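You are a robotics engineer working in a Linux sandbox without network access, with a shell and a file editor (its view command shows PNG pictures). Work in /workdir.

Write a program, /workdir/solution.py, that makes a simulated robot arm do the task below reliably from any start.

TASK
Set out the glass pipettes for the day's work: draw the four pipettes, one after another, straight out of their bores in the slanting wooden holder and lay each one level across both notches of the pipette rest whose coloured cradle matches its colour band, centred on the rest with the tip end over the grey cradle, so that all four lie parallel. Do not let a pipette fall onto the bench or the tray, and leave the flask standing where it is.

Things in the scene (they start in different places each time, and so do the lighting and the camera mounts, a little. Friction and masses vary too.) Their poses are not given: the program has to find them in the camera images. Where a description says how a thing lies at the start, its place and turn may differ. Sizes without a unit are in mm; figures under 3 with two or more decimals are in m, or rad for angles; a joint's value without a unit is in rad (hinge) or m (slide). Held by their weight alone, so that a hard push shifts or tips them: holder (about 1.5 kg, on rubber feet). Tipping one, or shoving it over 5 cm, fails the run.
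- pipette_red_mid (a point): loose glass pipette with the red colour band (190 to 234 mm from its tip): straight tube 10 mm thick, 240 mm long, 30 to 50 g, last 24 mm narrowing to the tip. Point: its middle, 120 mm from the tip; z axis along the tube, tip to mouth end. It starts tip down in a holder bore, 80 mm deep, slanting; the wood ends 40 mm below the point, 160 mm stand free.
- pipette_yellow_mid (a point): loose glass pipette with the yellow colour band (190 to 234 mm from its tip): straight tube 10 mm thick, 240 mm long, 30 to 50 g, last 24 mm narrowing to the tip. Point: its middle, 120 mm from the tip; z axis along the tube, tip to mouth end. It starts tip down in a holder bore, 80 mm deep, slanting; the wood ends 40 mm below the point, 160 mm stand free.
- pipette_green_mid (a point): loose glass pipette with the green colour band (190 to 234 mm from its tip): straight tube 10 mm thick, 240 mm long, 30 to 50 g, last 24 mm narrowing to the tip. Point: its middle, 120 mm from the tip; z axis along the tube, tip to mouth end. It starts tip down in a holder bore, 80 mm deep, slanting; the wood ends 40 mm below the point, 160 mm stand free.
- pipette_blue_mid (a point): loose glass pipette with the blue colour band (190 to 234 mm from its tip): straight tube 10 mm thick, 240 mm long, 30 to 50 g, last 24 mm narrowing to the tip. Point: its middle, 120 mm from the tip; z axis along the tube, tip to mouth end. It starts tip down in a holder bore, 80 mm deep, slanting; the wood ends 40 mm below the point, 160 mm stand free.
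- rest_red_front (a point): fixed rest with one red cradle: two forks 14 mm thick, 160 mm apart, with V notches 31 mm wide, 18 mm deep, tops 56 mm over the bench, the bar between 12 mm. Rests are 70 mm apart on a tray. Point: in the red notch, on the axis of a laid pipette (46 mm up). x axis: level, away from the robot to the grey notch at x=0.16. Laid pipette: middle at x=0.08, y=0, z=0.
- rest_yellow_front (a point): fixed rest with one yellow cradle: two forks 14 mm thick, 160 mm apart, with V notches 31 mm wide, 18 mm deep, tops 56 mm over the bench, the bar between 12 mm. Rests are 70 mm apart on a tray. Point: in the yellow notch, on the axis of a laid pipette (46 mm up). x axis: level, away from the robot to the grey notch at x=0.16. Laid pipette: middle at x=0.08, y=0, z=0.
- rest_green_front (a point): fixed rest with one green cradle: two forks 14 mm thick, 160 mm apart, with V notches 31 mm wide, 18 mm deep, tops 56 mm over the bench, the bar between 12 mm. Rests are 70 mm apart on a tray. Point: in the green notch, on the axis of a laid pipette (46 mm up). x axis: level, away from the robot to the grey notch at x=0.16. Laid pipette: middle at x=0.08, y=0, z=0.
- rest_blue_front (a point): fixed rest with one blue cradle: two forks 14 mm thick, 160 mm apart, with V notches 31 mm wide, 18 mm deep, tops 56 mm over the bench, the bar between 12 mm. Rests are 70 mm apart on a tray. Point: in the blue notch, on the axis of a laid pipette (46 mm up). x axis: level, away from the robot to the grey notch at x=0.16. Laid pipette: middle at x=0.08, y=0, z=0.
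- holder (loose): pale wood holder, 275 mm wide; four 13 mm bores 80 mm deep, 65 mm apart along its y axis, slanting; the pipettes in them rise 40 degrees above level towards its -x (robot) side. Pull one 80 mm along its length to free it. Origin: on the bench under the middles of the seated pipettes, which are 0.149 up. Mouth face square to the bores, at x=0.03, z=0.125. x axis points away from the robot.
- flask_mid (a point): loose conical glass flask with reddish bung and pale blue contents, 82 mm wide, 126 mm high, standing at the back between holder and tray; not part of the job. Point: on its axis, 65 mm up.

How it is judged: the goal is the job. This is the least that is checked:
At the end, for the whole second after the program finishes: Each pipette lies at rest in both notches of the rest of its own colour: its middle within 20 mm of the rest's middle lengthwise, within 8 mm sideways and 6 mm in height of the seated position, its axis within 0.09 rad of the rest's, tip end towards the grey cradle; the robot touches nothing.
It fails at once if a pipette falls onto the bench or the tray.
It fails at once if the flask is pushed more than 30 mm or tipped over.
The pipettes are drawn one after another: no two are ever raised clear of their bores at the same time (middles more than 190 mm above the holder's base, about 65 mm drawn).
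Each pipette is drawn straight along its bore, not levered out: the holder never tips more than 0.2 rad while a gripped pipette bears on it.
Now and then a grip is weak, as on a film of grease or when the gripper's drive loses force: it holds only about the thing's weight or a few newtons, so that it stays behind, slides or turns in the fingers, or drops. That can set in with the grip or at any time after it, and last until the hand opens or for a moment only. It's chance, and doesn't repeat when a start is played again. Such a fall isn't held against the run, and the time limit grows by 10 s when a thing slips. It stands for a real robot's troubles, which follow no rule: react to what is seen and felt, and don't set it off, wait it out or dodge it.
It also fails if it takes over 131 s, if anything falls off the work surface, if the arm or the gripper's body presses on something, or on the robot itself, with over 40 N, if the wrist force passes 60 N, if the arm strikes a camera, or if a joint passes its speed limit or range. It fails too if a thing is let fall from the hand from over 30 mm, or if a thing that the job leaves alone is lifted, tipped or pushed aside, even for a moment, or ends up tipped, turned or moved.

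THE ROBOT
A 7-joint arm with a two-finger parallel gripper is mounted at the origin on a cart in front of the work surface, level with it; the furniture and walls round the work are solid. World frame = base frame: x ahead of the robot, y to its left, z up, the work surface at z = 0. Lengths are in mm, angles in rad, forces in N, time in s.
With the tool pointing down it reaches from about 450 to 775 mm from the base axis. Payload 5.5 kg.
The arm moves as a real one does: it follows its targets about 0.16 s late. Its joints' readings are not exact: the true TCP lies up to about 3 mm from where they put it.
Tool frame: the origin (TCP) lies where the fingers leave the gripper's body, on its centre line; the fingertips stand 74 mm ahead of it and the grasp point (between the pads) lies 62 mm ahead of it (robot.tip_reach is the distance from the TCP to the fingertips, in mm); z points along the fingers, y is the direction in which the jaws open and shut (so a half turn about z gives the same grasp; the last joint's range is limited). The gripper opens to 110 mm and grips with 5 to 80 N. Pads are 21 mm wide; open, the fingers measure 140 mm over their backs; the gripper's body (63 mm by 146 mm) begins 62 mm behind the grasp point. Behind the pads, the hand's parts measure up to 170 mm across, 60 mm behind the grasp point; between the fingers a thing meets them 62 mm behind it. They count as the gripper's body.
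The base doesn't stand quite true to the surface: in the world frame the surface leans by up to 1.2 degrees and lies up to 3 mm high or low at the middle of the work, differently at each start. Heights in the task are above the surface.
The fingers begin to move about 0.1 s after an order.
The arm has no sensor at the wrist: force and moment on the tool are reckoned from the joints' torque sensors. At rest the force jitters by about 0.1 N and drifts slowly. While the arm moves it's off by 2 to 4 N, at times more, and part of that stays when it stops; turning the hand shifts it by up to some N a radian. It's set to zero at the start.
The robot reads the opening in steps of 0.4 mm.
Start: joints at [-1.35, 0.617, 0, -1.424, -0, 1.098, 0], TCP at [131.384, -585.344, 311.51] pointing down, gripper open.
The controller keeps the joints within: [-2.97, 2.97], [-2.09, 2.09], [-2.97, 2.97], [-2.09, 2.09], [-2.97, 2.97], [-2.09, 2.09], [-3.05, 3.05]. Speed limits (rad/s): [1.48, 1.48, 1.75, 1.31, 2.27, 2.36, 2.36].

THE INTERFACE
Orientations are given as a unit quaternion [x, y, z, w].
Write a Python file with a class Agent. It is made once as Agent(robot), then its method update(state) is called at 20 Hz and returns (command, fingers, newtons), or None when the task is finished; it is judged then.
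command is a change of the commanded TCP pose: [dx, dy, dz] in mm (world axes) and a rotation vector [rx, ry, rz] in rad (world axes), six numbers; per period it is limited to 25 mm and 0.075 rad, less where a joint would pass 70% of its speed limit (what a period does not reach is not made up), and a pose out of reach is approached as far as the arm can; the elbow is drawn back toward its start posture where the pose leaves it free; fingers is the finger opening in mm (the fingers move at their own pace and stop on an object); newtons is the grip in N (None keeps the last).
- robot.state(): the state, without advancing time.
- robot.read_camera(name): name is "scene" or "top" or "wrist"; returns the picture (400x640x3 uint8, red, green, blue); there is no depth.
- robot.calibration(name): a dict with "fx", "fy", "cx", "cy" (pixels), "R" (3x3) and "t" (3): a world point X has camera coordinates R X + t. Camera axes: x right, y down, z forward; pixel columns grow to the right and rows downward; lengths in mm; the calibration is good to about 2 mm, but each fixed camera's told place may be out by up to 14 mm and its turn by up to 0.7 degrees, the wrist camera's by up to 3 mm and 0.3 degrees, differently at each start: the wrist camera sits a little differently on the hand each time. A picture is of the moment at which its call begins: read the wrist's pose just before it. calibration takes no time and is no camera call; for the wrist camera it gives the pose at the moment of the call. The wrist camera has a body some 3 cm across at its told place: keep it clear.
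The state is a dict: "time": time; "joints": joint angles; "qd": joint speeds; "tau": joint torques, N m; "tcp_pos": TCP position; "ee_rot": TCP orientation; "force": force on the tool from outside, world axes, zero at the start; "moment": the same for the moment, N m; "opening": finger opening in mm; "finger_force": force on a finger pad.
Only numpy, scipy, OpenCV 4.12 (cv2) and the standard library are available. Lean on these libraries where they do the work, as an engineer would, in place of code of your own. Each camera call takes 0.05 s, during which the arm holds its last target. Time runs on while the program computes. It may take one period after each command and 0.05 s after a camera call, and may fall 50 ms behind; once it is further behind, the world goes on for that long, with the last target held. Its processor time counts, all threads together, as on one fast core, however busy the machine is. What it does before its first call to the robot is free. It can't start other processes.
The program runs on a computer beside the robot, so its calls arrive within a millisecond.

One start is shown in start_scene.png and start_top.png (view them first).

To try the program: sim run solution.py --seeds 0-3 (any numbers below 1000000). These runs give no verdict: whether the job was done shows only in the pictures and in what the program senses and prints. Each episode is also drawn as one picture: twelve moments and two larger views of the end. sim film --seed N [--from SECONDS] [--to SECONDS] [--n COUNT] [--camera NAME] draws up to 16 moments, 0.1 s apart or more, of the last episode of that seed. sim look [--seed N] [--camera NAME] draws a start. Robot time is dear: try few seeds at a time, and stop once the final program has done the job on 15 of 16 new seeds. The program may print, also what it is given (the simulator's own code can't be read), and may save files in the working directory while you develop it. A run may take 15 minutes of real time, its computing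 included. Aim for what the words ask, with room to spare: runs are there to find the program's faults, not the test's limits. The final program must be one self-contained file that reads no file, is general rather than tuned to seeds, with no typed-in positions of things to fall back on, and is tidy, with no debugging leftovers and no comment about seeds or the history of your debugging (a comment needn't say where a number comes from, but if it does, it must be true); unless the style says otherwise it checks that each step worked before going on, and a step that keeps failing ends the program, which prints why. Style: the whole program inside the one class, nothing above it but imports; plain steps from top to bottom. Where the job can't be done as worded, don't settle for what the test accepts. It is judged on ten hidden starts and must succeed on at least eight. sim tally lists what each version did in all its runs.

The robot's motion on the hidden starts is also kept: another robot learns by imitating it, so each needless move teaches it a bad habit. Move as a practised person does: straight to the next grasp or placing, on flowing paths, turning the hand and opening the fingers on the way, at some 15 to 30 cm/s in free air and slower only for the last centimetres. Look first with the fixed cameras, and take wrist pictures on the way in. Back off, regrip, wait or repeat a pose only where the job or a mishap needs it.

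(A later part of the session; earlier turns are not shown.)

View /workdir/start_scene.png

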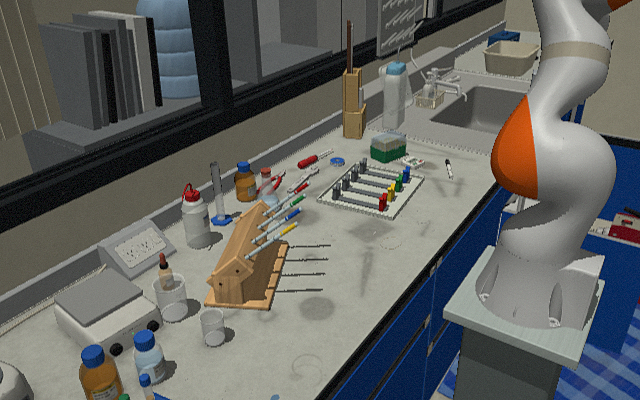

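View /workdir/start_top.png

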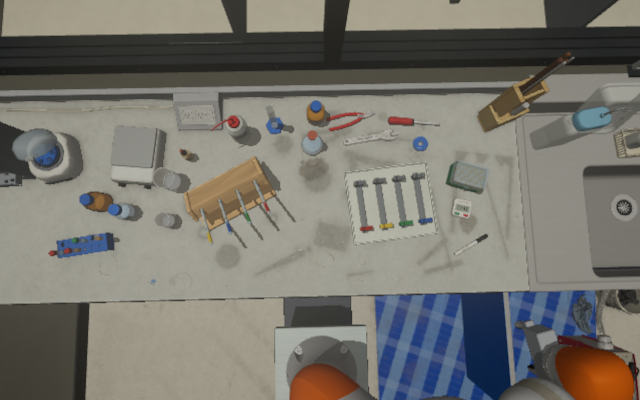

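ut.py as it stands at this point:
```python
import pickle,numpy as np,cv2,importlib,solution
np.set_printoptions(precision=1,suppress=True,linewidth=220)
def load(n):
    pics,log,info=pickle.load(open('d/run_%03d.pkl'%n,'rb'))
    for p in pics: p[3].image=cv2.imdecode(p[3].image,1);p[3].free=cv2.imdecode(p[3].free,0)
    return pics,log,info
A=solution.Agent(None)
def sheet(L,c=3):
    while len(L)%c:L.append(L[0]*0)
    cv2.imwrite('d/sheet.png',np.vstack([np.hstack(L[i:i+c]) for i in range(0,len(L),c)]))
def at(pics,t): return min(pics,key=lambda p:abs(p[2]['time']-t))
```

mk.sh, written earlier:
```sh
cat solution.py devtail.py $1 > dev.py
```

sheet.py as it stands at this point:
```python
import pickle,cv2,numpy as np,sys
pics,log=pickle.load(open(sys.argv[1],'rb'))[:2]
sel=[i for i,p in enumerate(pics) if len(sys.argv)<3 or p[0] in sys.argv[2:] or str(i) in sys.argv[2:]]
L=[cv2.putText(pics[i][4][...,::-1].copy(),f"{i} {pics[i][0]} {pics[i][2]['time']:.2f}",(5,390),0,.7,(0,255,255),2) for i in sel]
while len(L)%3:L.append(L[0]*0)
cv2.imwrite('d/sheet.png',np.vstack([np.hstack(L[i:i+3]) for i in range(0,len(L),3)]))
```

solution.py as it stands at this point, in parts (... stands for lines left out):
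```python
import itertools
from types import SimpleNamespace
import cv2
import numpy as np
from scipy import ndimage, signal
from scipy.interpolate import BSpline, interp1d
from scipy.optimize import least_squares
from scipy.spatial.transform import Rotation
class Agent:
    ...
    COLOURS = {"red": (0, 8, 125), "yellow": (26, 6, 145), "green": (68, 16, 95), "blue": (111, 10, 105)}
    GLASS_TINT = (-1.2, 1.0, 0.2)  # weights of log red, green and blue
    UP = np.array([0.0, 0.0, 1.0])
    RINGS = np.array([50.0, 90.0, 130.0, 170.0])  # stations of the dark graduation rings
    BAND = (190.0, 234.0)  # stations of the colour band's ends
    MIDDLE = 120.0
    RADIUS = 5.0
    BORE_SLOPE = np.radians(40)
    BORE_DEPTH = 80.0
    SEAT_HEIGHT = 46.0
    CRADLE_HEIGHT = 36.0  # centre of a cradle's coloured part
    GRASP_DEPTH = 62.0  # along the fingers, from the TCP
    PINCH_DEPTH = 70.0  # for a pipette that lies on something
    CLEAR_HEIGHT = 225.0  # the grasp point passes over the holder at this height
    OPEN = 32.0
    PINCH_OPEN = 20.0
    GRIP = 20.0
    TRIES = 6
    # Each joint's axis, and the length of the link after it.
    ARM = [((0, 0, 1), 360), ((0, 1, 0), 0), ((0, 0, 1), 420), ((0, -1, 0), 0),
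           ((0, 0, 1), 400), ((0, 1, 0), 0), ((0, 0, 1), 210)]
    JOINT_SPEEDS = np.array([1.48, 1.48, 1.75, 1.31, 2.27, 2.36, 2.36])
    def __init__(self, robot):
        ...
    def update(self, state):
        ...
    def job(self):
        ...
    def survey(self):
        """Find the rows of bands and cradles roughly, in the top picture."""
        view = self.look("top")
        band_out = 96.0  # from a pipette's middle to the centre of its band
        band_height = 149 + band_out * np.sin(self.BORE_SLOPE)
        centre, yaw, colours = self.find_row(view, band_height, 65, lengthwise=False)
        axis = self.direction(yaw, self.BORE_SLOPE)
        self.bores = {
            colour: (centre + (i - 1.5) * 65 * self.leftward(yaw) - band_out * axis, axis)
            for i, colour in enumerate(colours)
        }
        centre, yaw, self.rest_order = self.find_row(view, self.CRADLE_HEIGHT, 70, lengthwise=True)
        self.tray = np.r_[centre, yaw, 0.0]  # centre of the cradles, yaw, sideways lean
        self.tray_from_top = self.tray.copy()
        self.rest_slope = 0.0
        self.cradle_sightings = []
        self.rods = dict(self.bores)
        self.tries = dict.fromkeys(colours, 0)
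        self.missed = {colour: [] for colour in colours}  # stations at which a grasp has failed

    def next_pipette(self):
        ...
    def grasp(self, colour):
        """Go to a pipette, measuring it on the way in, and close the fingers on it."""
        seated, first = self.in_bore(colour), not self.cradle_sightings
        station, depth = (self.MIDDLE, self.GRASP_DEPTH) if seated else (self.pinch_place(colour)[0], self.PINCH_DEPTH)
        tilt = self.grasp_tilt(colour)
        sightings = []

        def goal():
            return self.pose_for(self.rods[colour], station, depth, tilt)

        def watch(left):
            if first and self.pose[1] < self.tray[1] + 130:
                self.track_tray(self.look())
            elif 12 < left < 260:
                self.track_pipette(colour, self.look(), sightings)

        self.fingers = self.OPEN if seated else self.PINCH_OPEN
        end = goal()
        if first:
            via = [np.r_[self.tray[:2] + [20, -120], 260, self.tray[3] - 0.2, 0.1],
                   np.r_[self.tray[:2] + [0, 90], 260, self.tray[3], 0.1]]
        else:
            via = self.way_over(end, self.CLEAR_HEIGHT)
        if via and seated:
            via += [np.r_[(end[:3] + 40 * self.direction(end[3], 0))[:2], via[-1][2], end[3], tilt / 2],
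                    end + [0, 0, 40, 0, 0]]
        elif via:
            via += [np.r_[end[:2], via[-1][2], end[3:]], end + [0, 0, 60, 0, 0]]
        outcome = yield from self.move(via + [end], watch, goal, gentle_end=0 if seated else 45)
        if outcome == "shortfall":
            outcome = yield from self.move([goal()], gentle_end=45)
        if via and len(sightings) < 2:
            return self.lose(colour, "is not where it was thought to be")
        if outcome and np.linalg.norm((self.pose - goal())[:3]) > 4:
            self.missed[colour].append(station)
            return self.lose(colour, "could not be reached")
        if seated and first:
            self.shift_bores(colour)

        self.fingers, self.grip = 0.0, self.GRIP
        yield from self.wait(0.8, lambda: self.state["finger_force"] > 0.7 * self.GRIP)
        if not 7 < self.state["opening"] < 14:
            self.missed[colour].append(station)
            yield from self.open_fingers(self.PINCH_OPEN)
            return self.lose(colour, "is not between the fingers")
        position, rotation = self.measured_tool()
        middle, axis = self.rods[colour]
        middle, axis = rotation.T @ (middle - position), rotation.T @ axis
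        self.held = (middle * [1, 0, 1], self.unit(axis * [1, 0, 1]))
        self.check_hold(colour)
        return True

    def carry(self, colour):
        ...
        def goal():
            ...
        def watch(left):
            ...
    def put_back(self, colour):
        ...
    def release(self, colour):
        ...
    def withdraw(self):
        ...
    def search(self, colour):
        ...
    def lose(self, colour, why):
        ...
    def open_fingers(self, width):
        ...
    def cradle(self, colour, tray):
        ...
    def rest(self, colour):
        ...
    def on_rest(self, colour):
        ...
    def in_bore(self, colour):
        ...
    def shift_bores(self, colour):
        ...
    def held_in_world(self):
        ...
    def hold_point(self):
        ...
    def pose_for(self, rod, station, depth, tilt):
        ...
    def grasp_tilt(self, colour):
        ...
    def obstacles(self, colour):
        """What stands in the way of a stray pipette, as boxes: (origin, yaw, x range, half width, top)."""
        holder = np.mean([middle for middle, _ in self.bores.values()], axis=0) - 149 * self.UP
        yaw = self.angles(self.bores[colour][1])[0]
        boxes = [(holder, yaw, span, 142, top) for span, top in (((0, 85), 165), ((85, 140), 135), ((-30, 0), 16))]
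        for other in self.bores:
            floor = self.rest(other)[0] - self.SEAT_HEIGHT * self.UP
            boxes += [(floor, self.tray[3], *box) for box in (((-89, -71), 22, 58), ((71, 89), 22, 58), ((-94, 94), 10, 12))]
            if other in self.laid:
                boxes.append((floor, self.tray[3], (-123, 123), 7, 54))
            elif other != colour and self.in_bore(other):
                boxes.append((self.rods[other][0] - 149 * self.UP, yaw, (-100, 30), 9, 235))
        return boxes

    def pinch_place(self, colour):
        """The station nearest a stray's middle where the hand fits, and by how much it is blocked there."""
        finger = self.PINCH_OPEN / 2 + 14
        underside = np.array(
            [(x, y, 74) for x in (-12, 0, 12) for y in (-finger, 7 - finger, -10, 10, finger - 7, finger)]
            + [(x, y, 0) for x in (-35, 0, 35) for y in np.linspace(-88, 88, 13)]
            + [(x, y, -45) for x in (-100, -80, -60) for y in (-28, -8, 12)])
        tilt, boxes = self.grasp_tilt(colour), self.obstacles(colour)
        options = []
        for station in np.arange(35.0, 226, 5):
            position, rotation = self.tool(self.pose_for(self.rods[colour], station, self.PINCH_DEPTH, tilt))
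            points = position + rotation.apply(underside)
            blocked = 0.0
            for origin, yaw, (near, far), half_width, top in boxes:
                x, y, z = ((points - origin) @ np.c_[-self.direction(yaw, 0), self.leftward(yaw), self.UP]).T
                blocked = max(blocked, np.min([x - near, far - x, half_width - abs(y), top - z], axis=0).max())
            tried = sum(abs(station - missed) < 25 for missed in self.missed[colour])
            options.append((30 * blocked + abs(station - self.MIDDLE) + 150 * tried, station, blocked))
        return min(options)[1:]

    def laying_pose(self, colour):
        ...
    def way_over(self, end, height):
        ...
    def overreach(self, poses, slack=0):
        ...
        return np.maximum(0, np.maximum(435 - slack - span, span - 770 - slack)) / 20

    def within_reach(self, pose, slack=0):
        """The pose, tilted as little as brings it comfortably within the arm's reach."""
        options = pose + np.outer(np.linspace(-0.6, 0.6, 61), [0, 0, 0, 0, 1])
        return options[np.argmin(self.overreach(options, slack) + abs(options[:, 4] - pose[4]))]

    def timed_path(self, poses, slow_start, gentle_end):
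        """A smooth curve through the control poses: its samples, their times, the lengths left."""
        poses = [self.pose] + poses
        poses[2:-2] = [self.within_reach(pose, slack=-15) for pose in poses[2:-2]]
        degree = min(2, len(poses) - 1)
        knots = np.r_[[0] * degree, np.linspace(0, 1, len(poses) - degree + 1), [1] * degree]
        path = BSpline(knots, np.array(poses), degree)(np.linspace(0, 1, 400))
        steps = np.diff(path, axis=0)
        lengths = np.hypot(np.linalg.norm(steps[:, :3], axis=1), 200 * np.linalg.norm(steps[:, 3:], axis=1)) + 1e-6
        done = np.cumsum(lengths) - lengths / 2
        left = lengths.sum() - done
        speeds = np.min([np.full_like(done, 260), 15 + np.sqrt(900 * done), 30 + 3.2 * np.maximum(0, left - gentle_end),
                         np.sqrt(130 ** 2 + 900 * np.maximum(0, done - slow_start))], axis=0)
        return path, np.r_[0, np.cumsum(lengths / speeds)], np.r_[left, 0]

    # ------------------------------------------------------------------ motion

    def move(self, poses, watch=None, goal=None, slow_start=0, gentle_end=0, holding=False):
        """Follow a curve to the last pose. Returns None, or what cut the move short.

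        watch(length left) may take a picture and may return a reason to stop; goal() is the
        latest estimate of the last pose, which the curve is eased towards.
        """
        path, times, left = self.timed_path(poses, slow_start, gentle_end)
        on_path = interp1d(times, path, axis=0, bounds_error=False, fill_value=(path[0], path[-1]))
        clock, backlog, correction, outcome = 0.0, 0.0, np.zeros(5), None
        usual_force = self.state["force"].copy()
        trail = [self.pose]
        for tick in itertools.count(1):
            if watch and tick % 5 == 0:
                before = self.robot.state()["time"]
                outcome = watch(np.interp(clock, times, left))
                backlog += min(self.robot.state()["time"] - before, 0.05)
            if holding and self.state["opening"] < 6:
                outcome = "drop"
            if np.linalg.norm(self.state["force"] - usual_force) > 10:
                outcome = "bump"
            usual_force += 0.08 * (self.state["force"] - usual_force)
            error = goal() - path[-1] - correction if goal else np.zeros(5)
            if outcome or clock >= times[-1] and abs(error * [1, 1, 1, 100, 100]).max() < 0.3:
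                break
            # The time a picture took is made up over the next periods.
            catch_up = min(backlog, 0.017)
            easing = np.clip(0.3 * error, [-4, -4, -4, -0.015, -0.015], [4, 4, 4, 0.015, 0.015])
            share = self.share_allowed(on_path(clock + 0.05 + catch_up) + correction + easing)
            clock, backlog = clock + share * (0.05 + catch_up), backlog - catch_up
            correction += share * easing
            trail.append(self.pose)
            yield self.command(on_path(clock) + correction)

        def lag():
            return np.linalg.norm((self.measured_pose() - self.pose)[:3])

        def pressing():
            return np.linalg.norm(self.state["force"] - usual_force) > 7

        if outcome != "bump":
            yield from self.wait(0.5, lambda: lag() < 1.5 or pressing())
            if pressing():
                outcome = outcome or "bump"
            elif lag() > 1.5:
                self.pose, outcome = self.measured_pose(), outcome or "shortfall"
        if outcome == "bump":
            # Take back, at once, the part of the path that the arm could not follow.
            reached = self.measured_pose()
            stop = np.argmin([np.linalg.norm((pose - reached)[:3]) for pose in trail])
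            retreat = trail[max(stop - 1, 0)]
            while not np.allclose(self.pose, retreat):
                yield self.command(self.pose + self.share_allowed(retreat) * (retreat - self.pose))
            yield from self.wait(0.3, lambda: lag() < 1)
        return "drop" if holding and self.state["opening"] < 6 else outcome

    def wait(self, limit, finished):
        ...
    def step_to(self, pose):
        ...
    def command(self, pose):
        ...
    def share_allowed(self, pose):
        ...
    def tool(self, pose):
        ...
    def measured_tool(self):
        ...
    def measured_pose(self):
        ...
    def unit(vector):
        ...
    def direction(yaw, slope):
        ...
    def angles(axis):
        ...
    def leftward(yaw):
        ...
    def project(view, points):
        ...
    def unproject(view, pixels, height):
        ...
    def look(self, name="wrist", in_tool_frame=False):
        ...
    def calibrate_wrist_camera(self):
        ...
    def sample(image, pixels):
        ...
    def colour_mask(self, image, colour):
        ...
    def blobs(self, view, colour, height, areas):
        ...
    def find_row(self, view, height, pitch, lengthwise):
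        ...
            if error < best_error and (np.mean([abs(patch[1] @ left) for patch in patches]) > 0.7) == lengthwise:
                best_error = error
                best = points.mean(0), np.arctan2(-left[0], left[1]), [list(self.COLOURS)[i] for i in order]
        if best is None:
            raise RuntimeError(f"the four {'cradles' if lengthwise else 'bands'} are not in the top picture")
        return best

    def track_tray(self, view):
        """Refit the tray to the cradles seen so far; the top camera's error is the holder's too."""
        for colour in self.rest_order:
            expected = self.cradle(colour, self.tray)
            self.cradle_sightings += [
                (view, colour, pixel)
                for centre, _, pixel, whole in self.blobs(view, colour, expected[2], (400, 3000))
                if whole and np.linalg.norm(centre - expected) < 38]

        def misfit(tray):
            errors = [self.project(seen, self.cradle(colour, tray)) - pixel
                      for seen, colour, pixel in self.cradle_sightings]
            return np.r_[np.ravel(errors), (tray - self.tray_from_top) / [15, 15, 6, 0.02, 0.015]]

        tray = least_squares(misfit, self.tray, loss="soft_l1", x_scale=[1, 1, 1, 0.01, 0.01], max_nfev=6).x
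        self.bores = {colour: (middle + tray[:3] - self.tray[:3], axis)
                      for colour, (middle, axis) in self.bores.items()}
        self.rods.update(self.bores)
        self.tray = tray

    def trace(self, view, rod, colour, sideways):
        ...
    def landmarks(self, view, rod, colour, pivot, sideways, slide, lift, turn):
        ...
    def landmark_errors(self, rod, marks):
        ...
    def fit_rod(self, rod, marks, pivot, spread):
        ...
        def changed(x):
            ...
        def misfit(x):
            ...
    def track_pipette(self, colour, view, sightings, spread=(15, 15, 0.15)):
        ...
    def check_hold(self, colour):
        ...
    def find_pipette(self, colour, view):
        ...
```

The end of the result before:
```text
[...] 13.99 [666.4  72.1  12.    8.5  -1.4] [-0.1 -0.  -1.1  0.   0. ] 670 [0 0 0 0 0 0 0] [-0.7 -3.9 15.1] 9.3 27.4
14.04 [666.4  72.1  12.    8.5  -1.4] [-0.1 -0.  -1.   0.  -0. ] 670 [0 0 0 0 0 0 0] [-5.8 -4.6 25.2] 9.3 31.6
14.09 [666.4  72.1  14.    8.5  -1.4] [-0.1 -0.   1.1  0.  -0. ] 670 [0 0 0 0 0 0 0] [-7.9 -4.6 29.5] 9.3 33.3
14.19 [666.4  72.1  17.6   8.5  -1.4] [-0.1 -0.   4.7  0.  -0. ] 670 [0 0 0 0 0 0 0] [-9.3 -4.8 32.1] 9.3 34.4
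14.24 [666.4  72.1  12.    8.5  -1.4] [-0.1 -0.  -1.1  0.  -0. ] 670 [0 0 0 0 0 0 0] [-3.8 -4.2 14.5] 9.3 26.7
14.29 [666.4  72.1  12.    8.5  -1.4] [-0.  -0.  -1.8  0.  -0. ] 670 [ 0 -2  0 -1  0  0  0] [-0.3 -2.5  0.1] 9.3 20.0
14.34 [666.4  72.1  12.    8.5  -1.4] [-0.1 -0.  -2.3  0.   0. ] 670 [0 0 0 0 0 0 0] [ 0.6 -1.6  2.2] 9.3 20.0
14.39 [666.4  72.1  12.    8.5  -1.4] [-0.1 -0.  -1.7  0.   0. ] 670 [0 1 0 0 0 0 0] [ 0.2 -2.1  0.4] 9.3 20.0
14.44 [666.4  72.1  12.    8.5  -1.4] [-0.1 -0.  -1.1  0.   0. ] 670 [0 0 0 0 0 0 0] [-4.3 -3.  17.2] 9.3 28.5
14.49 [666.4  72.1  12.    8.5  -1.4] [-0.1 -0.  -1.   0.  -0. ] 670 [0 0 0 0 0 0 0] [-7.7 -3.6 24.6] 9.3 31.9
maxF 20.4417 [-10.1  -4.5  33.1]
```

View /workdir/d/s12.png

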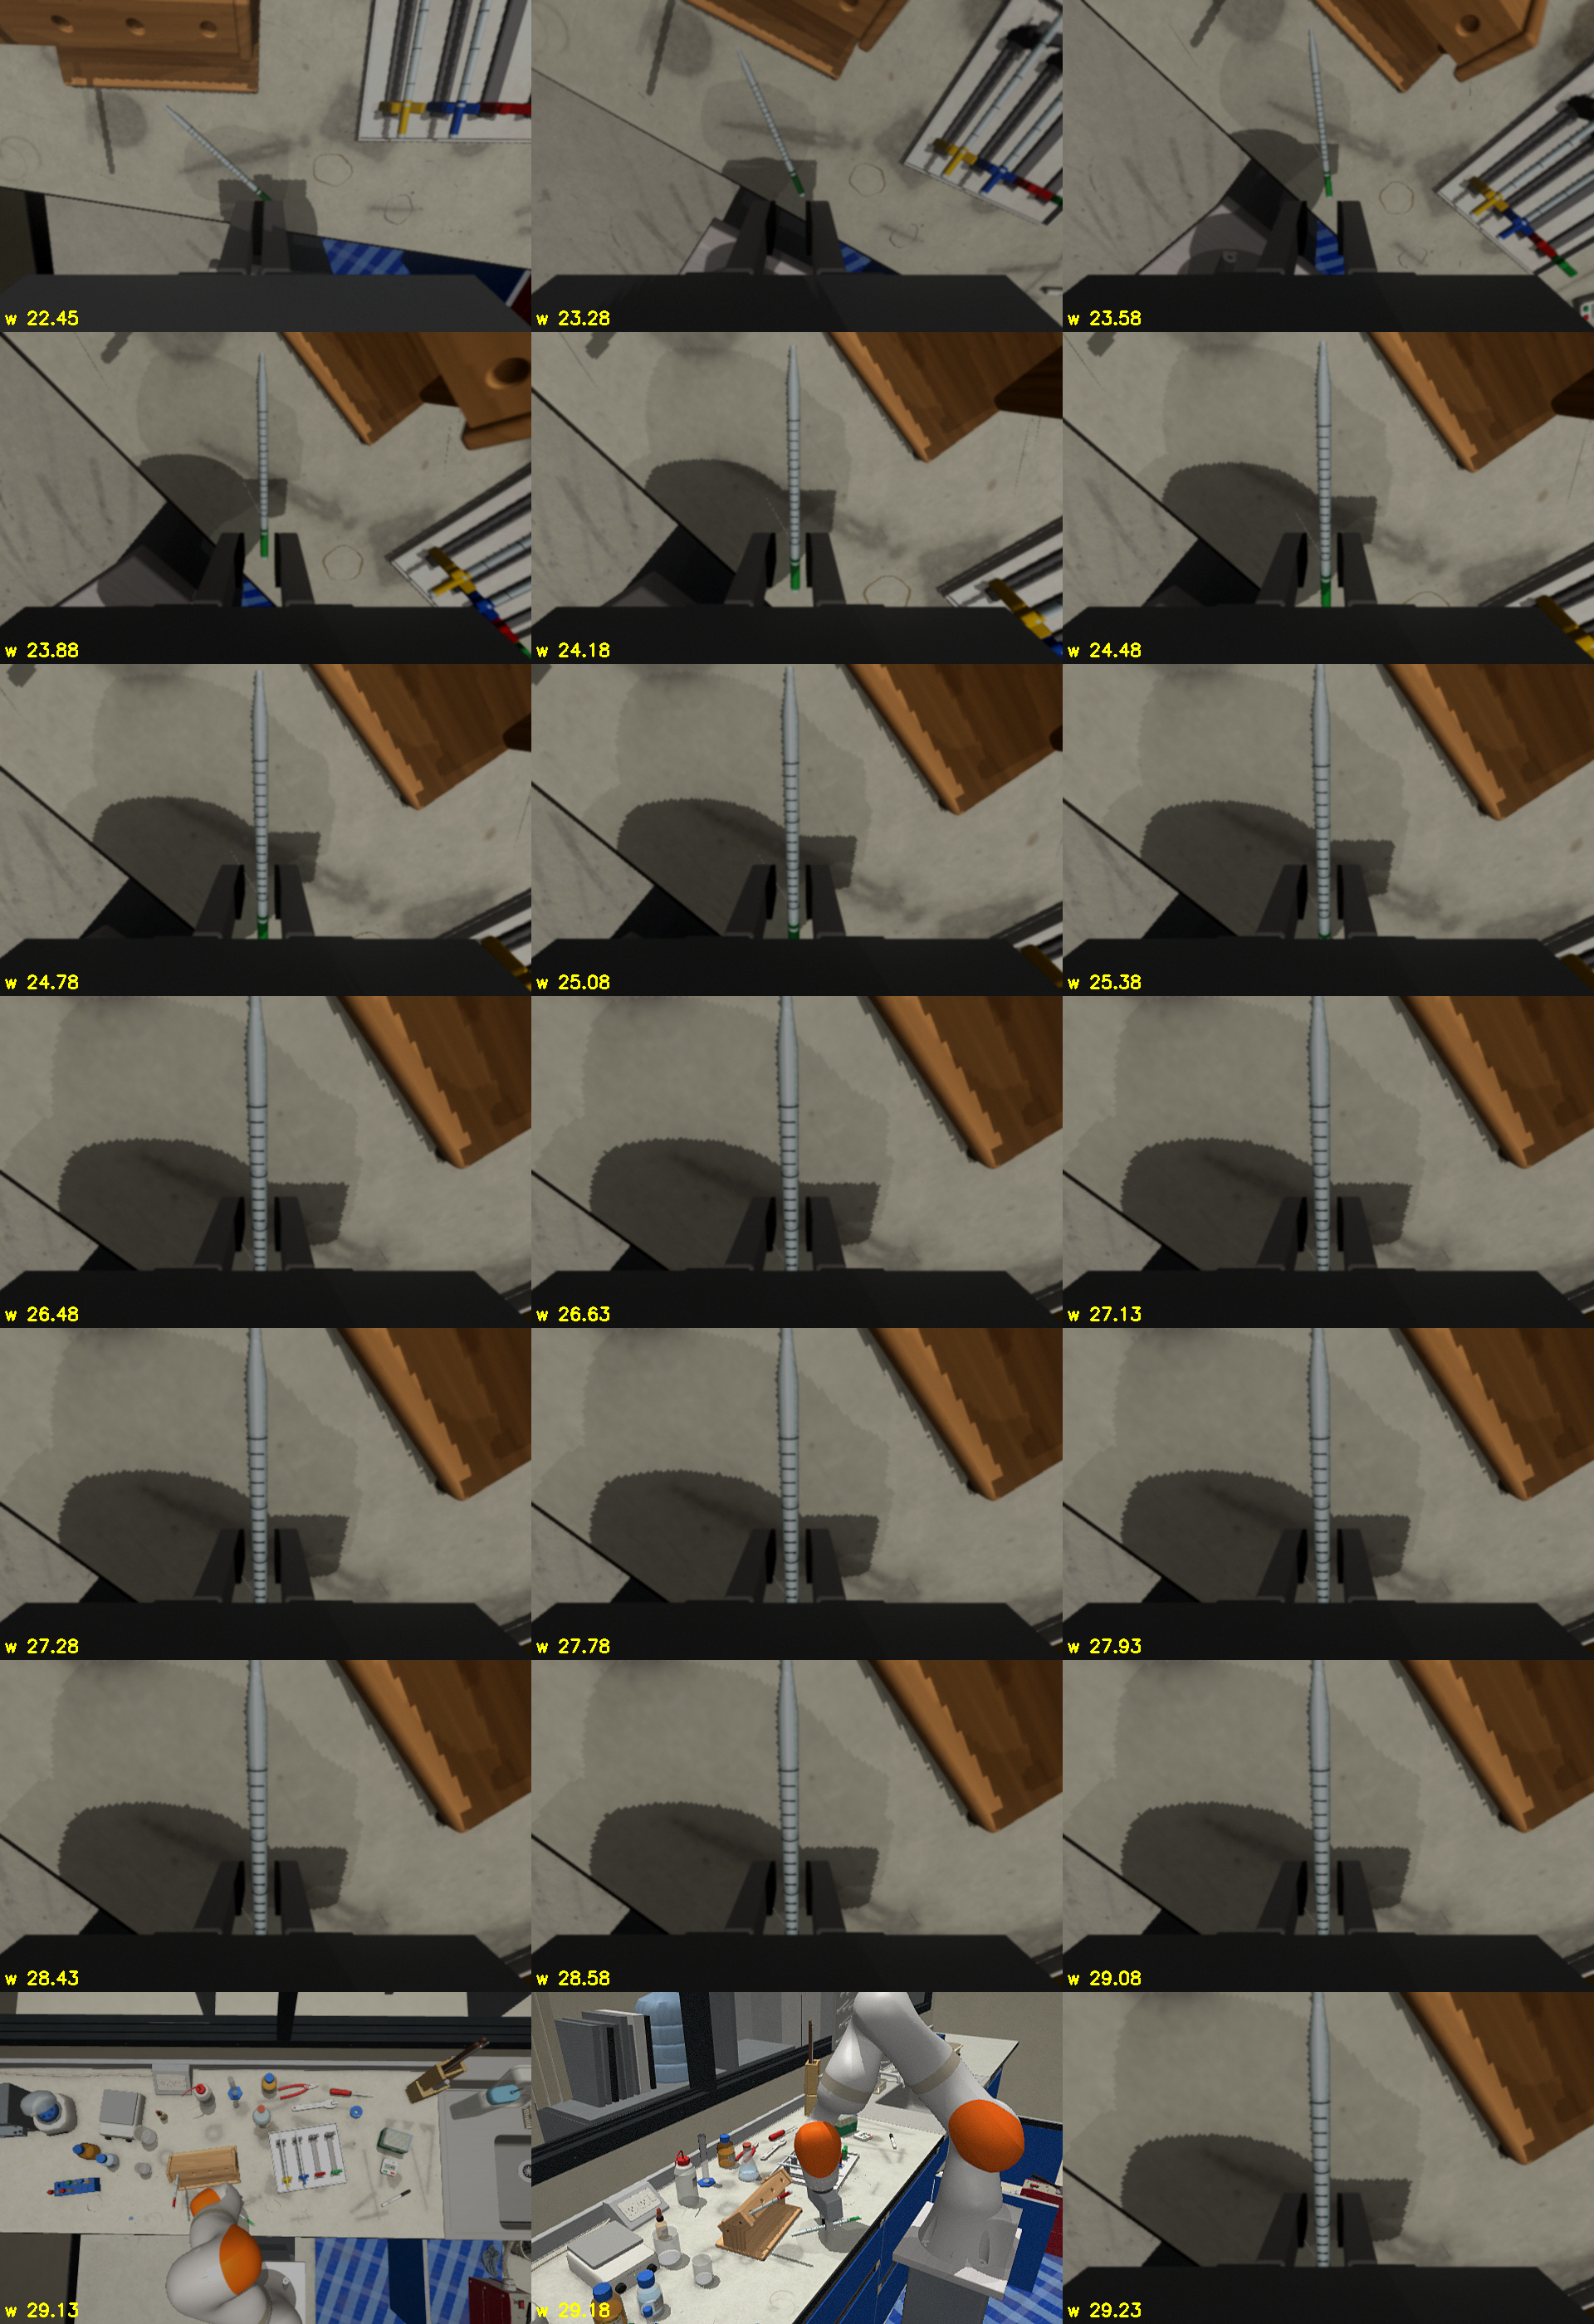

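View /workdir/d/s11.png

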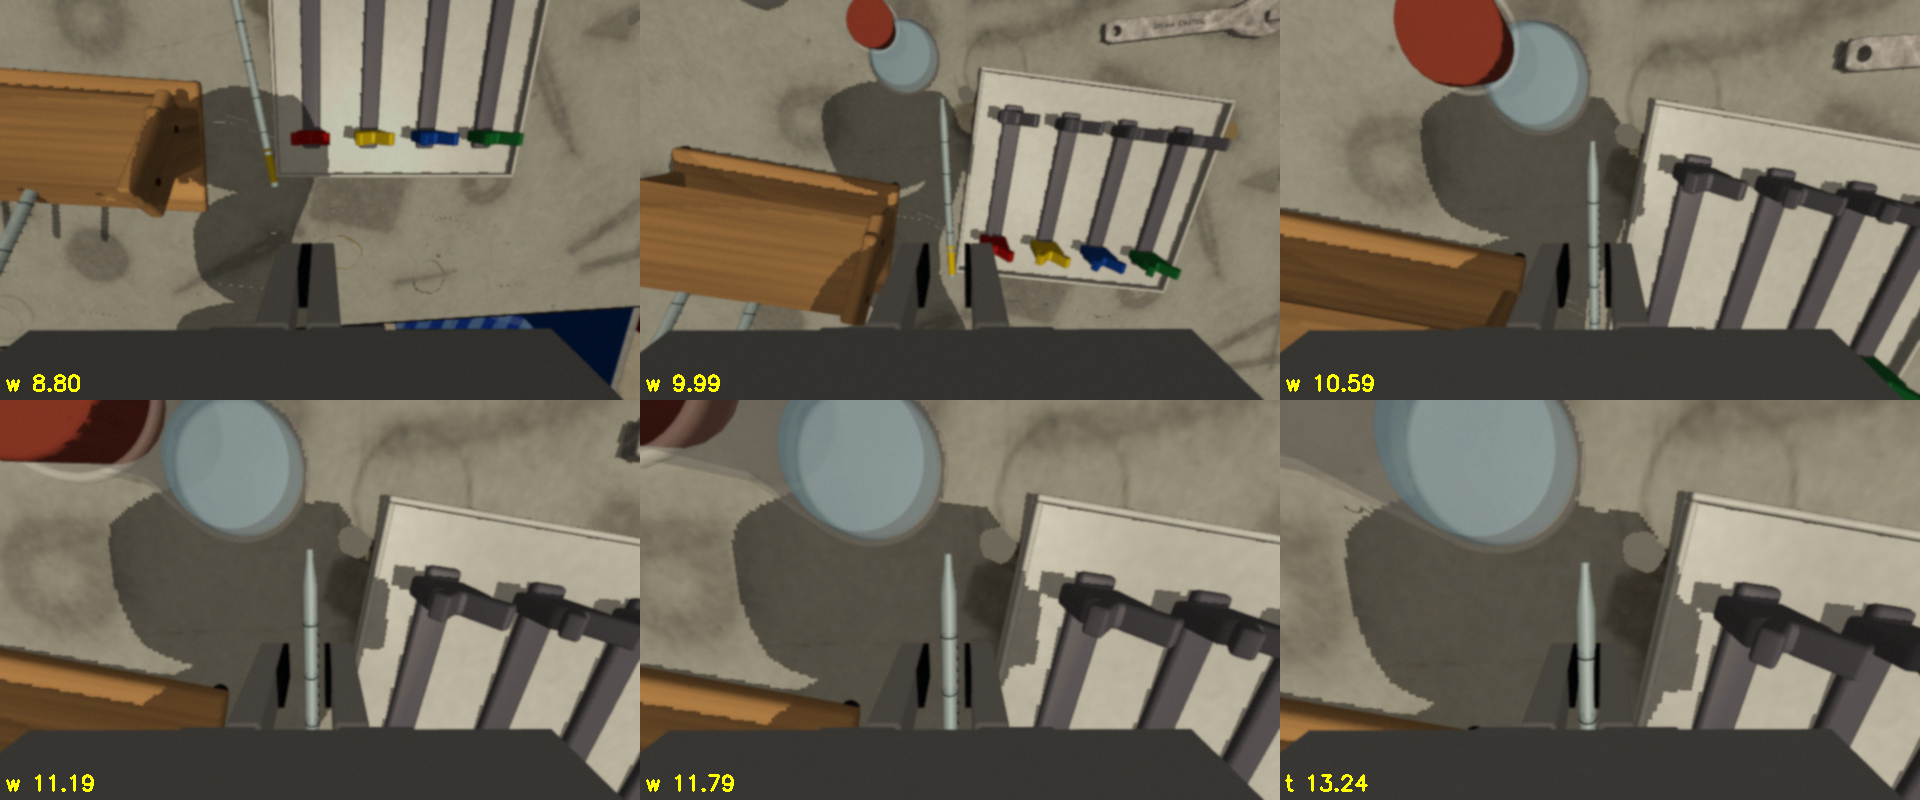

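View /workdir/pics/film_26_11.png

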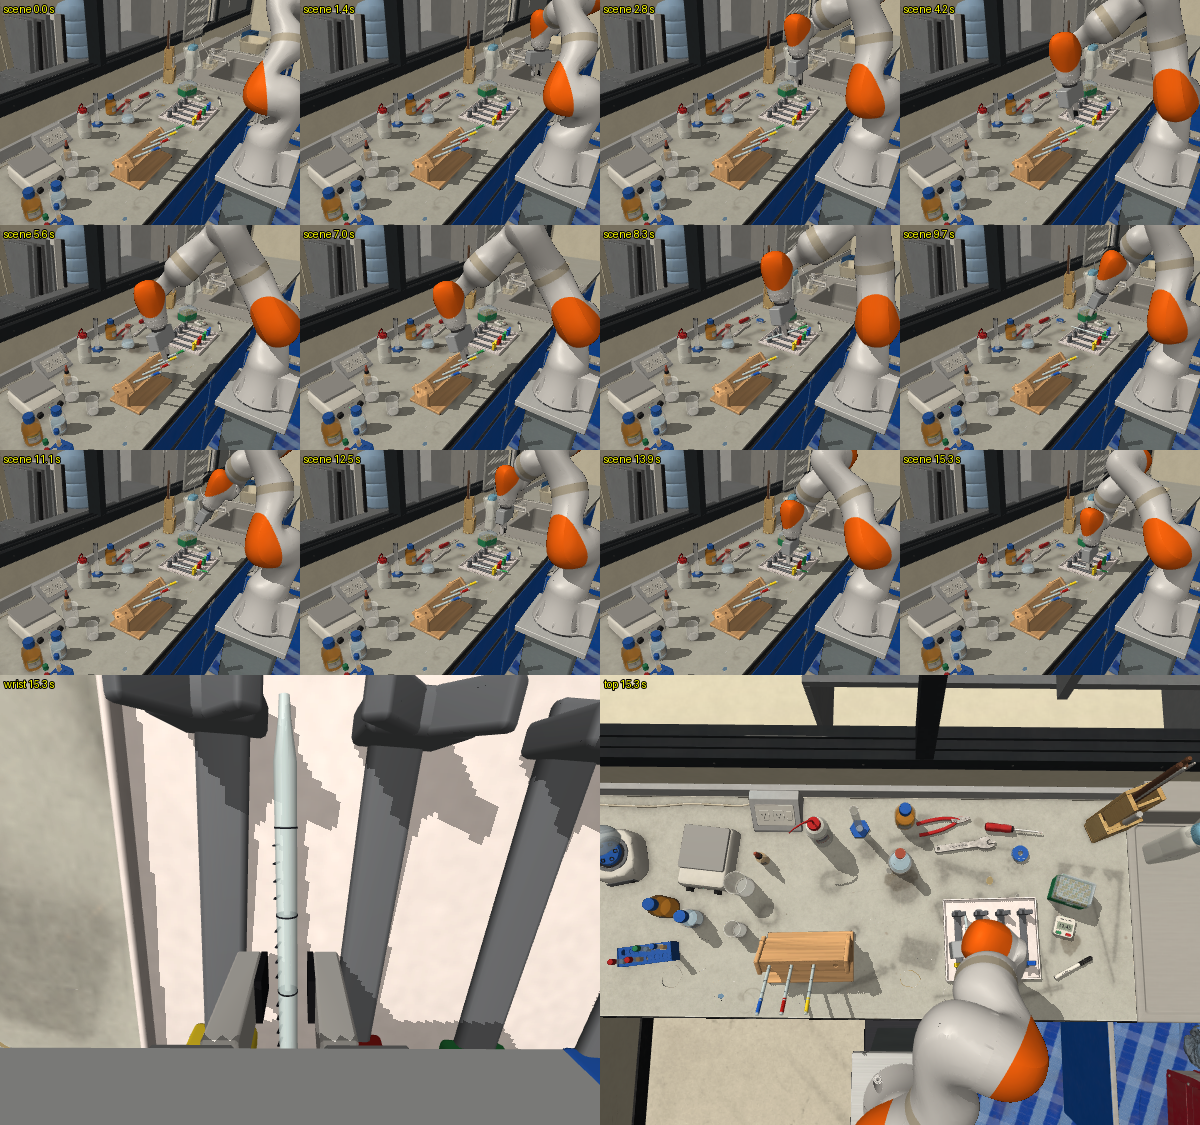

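```bash
cd /workdir; python3 - <<'E'
s=open('solution.py').read()
def rep(a,b):
    global s
    assert s.count(a)==1,(s.count(a),a)
    s=s.replace(a,b)
def between(a,b,new):
    global s
    i=s.index(a);j=s.index(b,i) if b else len(s)
    s=s[:i]+new+s[j:]
rep("PINCH_OPEN = 20.0","PINCH_OPEN = 17.0")
between("        elif via:\n            via += [np.r_[end[:2], via[-1][2], end[3:]]","        if via and len(sightings)",'''        elif via:
            via += [np.r_[end[:2], via[-1][2], end[3:]], end + [0, 0, 70, 0, 0]]
        # A stray may lie on something hard, so the fingertips feel their way down the last bit.
        above = np.array([0, 0, 0 if seated else np.clip(self.tray[2] - end[2] - 5, 4, 20), 0, 0])
        outcome = yield from self.move(via + [end + above], watch, lambda: goal() + above,
                                       gentle_end=0 if seated else 25)
        if outcome == "shortfall" or not (seated or outcome):
            outcome = yield from self.move([goal()], creep=True)
''')
rep("np.linalg.norm((self.pose - goal())[:3]) > 4:","np.linalg.norm((self.pose - goal())[:3]) > 5:")
rep("gentle_end=0, holding=False):","gentle_end=0, creep=False, holding=False):")
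rep("        path, times, left = self.timed_path(poses, slow_start, gentle_end)\n","        path, times, left = self.timed_path(poses, 8 if creep else self.SPEED, slow_start, gentle_end)\n")
rep("def timed_path(self, poses, slow_start","def timed_path(self, poses, top_speed, slow_start")
rep("np.full_like(done, 260)","np.full_like(done, top_speed)")
rep("    TRIES = 6\n","    SPEED = 260.0\n    TRIES = 6\n")
rep('''            if np.linalg.norm(self.state["force"] - usual_force) > 10:''','''            if np.linalg.norm(self.state["force"] - usual_force) > (6 if creep else 10):''')
rep('''            yield from self.wait(0.5, lambda: lag() < 1.5 or pressing())''','''            yield from self.wait(0.5, lambda: lag() < (0.3 if creep else 1.5) or pressing())''')
rep('''            reached = self.measured_pose()
            stop = np.argmin([np.linalg.norm((pose - reached)[:3]) for pose in trail])
            retreat = trail[max(stop - 1, 0)]
''','''            gaps = np.linalg.norm((np.array(trail) - self.measured_pose())[:, :3], axis=1)
            retreat = trail[max(np.flatnonzero(gaps[:gaps.argmin()] > 1), default=0)]
''')
rep("yield from self.wait(0.3, lambda: lag() < 1)","yield from self.wait(0.5, lambda: lag() < 0.4)")
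rep('''        for other in self.bores:
            floor = self.rest(other)[0] - self.SEAT_HEIGHT * self.UP
            boxes += [(floor, self.tray[3], *box) for box in (((-89, -71), 22, 58), ((71, 89), 22, 58), ((-94, 94), 10, 12))]
''','''        if self.flask is not None:
            foot = np.r_[self.flask + self.tray[:2] - self.tray_from_top[:2], 0]
            boxes += [(foot, 0, (-size, size), size, top) for size, top in ((48, 60), (32, 135))]
        floors = {other: self.rest(other)[0] - self.SEAT_HEIGHT * self.UP for other in self.bores}
        tray = np.mean(list(floors.values()), axis=0)
        boxes += [(tray, self.tray[3] + turn, (edge - 5, edge + 3), half_width, 12) for turn, edge, half_width in
                  ((0, 120, 145), (np.pi / 2, 145, 120), (np.pi, 120, 145), (-np.pi / 2, 145, 120))]
        for other, floor in floors.items():
            boxes += [(floor, self.tray[3], *box)
                      for box in (((-90, -70), 23, 58), ((70, 90), 23, 58), ((-95, 95), 11, 12))]
''')
rep("for y in (-finger, 7 - finger, -10, 10, finger - 7, finger)]","for y in np.linspace(-finger, finger, 10)]")
rep("options.append((30 * blocked +","options.append((60 * min(blocked, 1) + 20 * blocked +")
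rep('''        self.rest_slope = 0.0
''','''        self.rest_slope = 0.0
        self.flask = self.find_flask(view)
''')
rep('''    def track_tray(self''','''    def find_flask(self, view):
        """Where the flask stands: the red patch at the height of its bung with most blue below it."""
        blueness = cv2.blur(view.image[..., 2].astype(np.float32) - view.image[..., 0], (5, 5))
        circle = 26 * np.array([self.leftward(turn) for turn in np.arange(12) * np.pi / 6])
        options = [(np.median(self.sample(blueness, self.project(view, centre - 95 * self.UP + circle)[None])), *centre[:2])
                   for centre, *_ in self.blobs(view, "red", 125, (200, 1500))]
        best = max(options, default=(0, 0, 0))
        return np.array(best[1:]) if best[0] > 0 else None

    def track_tray(self''')
open('solution.py','w').write(s)
E
cat > a13.py <<'E'
from ut import *
from types import SimpleNamespace as N
for n in range(14):
    pics,log,info=load(n);v=pics[1][3]
    blueness = cv2.blur(v.image[..., 2].astype(np.float32) - v.image[..., 0], (5, 5));circle = 26 * np.array([A.leftward(turn) for turn in np.arange(12) * np.pi / 6])
    print(n,A.find_flask(v),np.sort([np.median(A.sample(blueness, A.project(v, c - 95 * A.UP + circle)[None])) for c,*_ in A.blobs(v, "red", 125, (200, 1500))])[::-1][:3], np.median(blueness[130:280,170:470]))
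pics,log,info=load(12)
for t in (22.45,23.58,24.18,24.78,25.38):
    p=at(pics,t);v=p[3];rod=at(pics,24.2)[5]['green'];ln=A.trace(v,rod,'green',10);print(t,p[5]['green'] and p[5]['green'][0],ln.along[ln.rings]+120,ln.strength*10)
pics,log,info=load(10);v=pics[1][3];A.tray=info['tray'];A.rest_order=info['order'];A.rest_slope=0
p=at(pics,36.1);v=p[3];im=v.image[...,::-1].copy();m=np.mean([A.rest(c)[0] for c in A.rest_order],0)-34*A.UP
P=[m+a*120*A.direction(A.tray[3],0)+b*145*A.leftward(A.tray[3]) for a,b in[(1,1),(1,-1),(-1,-1),(-1,1)]]
cv2.polylines(im,[A.project(v,np.array(P)).astype('i4')],1,(0,0,255))
B=list(info['bores'].values());h=np.mean([b[0] for b in B],0)-149*A.UP;y=A.angles(B[0][1])[0]
for (a,b),z in (((0,85),165),((85,140),135),((-30,140),16)):
    cv2.polylines(im,[A.project(v,np.array([h-x*A.direction(y,0)+w*142*A.leftward(y)+z*A.UP for x,w in[(a,1),(a,-1),(b,-1),(b,1)]])).astype('i4')],1,(255,0,0))
cv2.imwrite('d/sheet.png',cv2.resize(im,None,fx=2,fy=2))
E
python3 a13.py; sh mk.sh; sim run dev.py --seeds 11
```

View /workdir/d/sheet.png

```text
0 [792.4  38.7] [ 14.7  -8.4 -11.4] -12.0
1 [771.   13.9] [ 13.    2.7 -10.9] -14.76
2 [785.1  32.8] [  6.3 -13.  -17.8] -24.0
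3 [799.8  -2.9] [ 14.  -13.8 -16.7] -17.0
4 [769.9  44.5] [ 7.1 -0.3 -6.8] -10.32
5 [797.5  53.1] [ 11.4   0.7 -18.6] -19.2
6 [768.4  32.6] [ 13.4   0.6 -12.2] -12.32
7 [799.8  -2.9] [ 14.  -13.8 -16.7] -17.0
8 [783.3   4.6] [ 11.6  -7.  -22.8] -24.56
9 [784.3  37.6] [  9.6  -0.8 -11.3] -15.32
10 [769.9  44.5] [ 7.1 -0.3 -6.8] -10.32
11 [767.2 124.8] [  6.  -12.1 -14.8] -19.0
12 [784.3  37.6] [  9.6  -0.8 -11.3] -15.32
13 [783.3   4.6] [ 11.6  -7.  -22.8] -24.56
22.45 None [ 50.5  58.   65.5  90.   98.  106.  130.5 154.  170.5 193. ] [10.   5.   4.8  8.3  5.2  4.7  8.4  7.3 10.  10. ]
23.58 [364.5 152.9   5.9] [ 51.   58.5  66.5  75.   82.5  91.   99.  107.  115.  123.  131.5 139.5 147.5 155.5 163.5 172. ] [10.   7.9  9.6  9.8  9.1 10.   9.7  8.2  8.9  9.1 10.  10.   9.8 10.   9.3 10. ]
24.18 [365.5 152.7   8.4] [ 51.5  59.   67.   75.5  83.5  91.5  99.5 108.  116.  124.  132.5 140.5 149.  157.5 165.5 174. ] [10. 10. 10. 10. 10. 10. 10. 10. 10. 10. 10. 10. 10. 10. 10. 10.]
24.78 [365.8 152.2   7.7] [ 51.5  59.5  67.5  75.5  83.5  92.  100.  108.  116.5 125.  133.  141.5 150.  158.  166.5 175.5] [10. 10. 10. 10. 10. 10. 10. 10. 10. 10. 10. 10. 10. 10. 10. 10.]
25.38 [365.4 151.2   5.9] [ 51.5  59.5  67.5  75.5  84.   92.  100.  108.5 116.5 125.  133.5 141.5 150.  158.5 167.  176. ] [10. 10. 10. 10. 10. 10. 10. 10. 10. 10. 10. 10. 10. 10. 10. 10.]
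seed 11: ran (40.68 s, 0.12 s of it while the program computed)
  peaks (forces smoothed over 0.04 s; joint_speed as a share of its limit): {'wrist_N': 4.59, 'joint_speed': 0.55}
  printed:
    5.3 grip green [387.9 200.4 142.6] [ 2.8 40.2] vs bore [0. 0. 0.] hold [120.1  62. ] tilt 0.35 dF [ 0.8 -5.8  0.6]
    5.55 moved [121.3  61.8] -0.58 ff 2.2
    The green pipette: slip on the way.
    5.80 moved [135.5  58.9] -0.53 ff 1.4
    6.85 moved [121.   64.1] -0.56 ff 20.5
    6.8 grip green [385.6 200.3 144.5] [ 2.8 40.2] vs bore [-2.3 -0.1  1.9] hold [121.   64.1] tilt 0.35 dF [-0.2 -4.4 -1.3]
    11.5 laid green err [ 0.5 -0.1  0.2] [-0.   0.8  1.1] dF [ 0.5 -1.8  2.3]
    15.7 grip yellow [386.6 265.1 142.5] [ 3.3 40.2] vs bore [ 1.9 -0.2 -0.1] hold [120.1  62. ] tilt 0.35 dF [ 1.5 -6.   0.6]
    19.9 laid yellow err [-0.8 -0.8 -0.5] [-0.   0.9 -1.4] dF [0.2 0.4 0.1]
    23.6 grip red [384.8 330.3 141.6] [ 2.9 39.7] vs bore [ 3.3  0.  -0.9] hold [120.1  62. ] tilt 0.35 dF [ 1.  -5.6  0.3]
    28.3 laid red err [-0.9 -0.3  0.2] [-0.   0.9  0. ] dF [ 0.5  0.1 -1.3]
    32.6 grip blue [383.2 395.7 140.5] [ 3.3 40.1] vs bore [ 4.8  0.6 -1.9] hold [120.1  62. ] tilt 0.35 dF [ 1.4 -6.3  0.2]
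    38.0 laid blue err [-0.9  0.1  0.2] [-0.   0.6  0. ] dF [ 0.4  0.7 -2. ]
    All four pipettes are laid.
    cam [-1.4  2.4  0.4] tray [ 427.3 -282.9   31.9] [36.9 -1.2] 32 overruns 1 cpu [21.2 21.5 21.9 22.  22.  22.  24.  53. ]
    d/run_014.pkl
seed 11 drawn, picture: /workdir/pics/film_27_11.png
1 run
```

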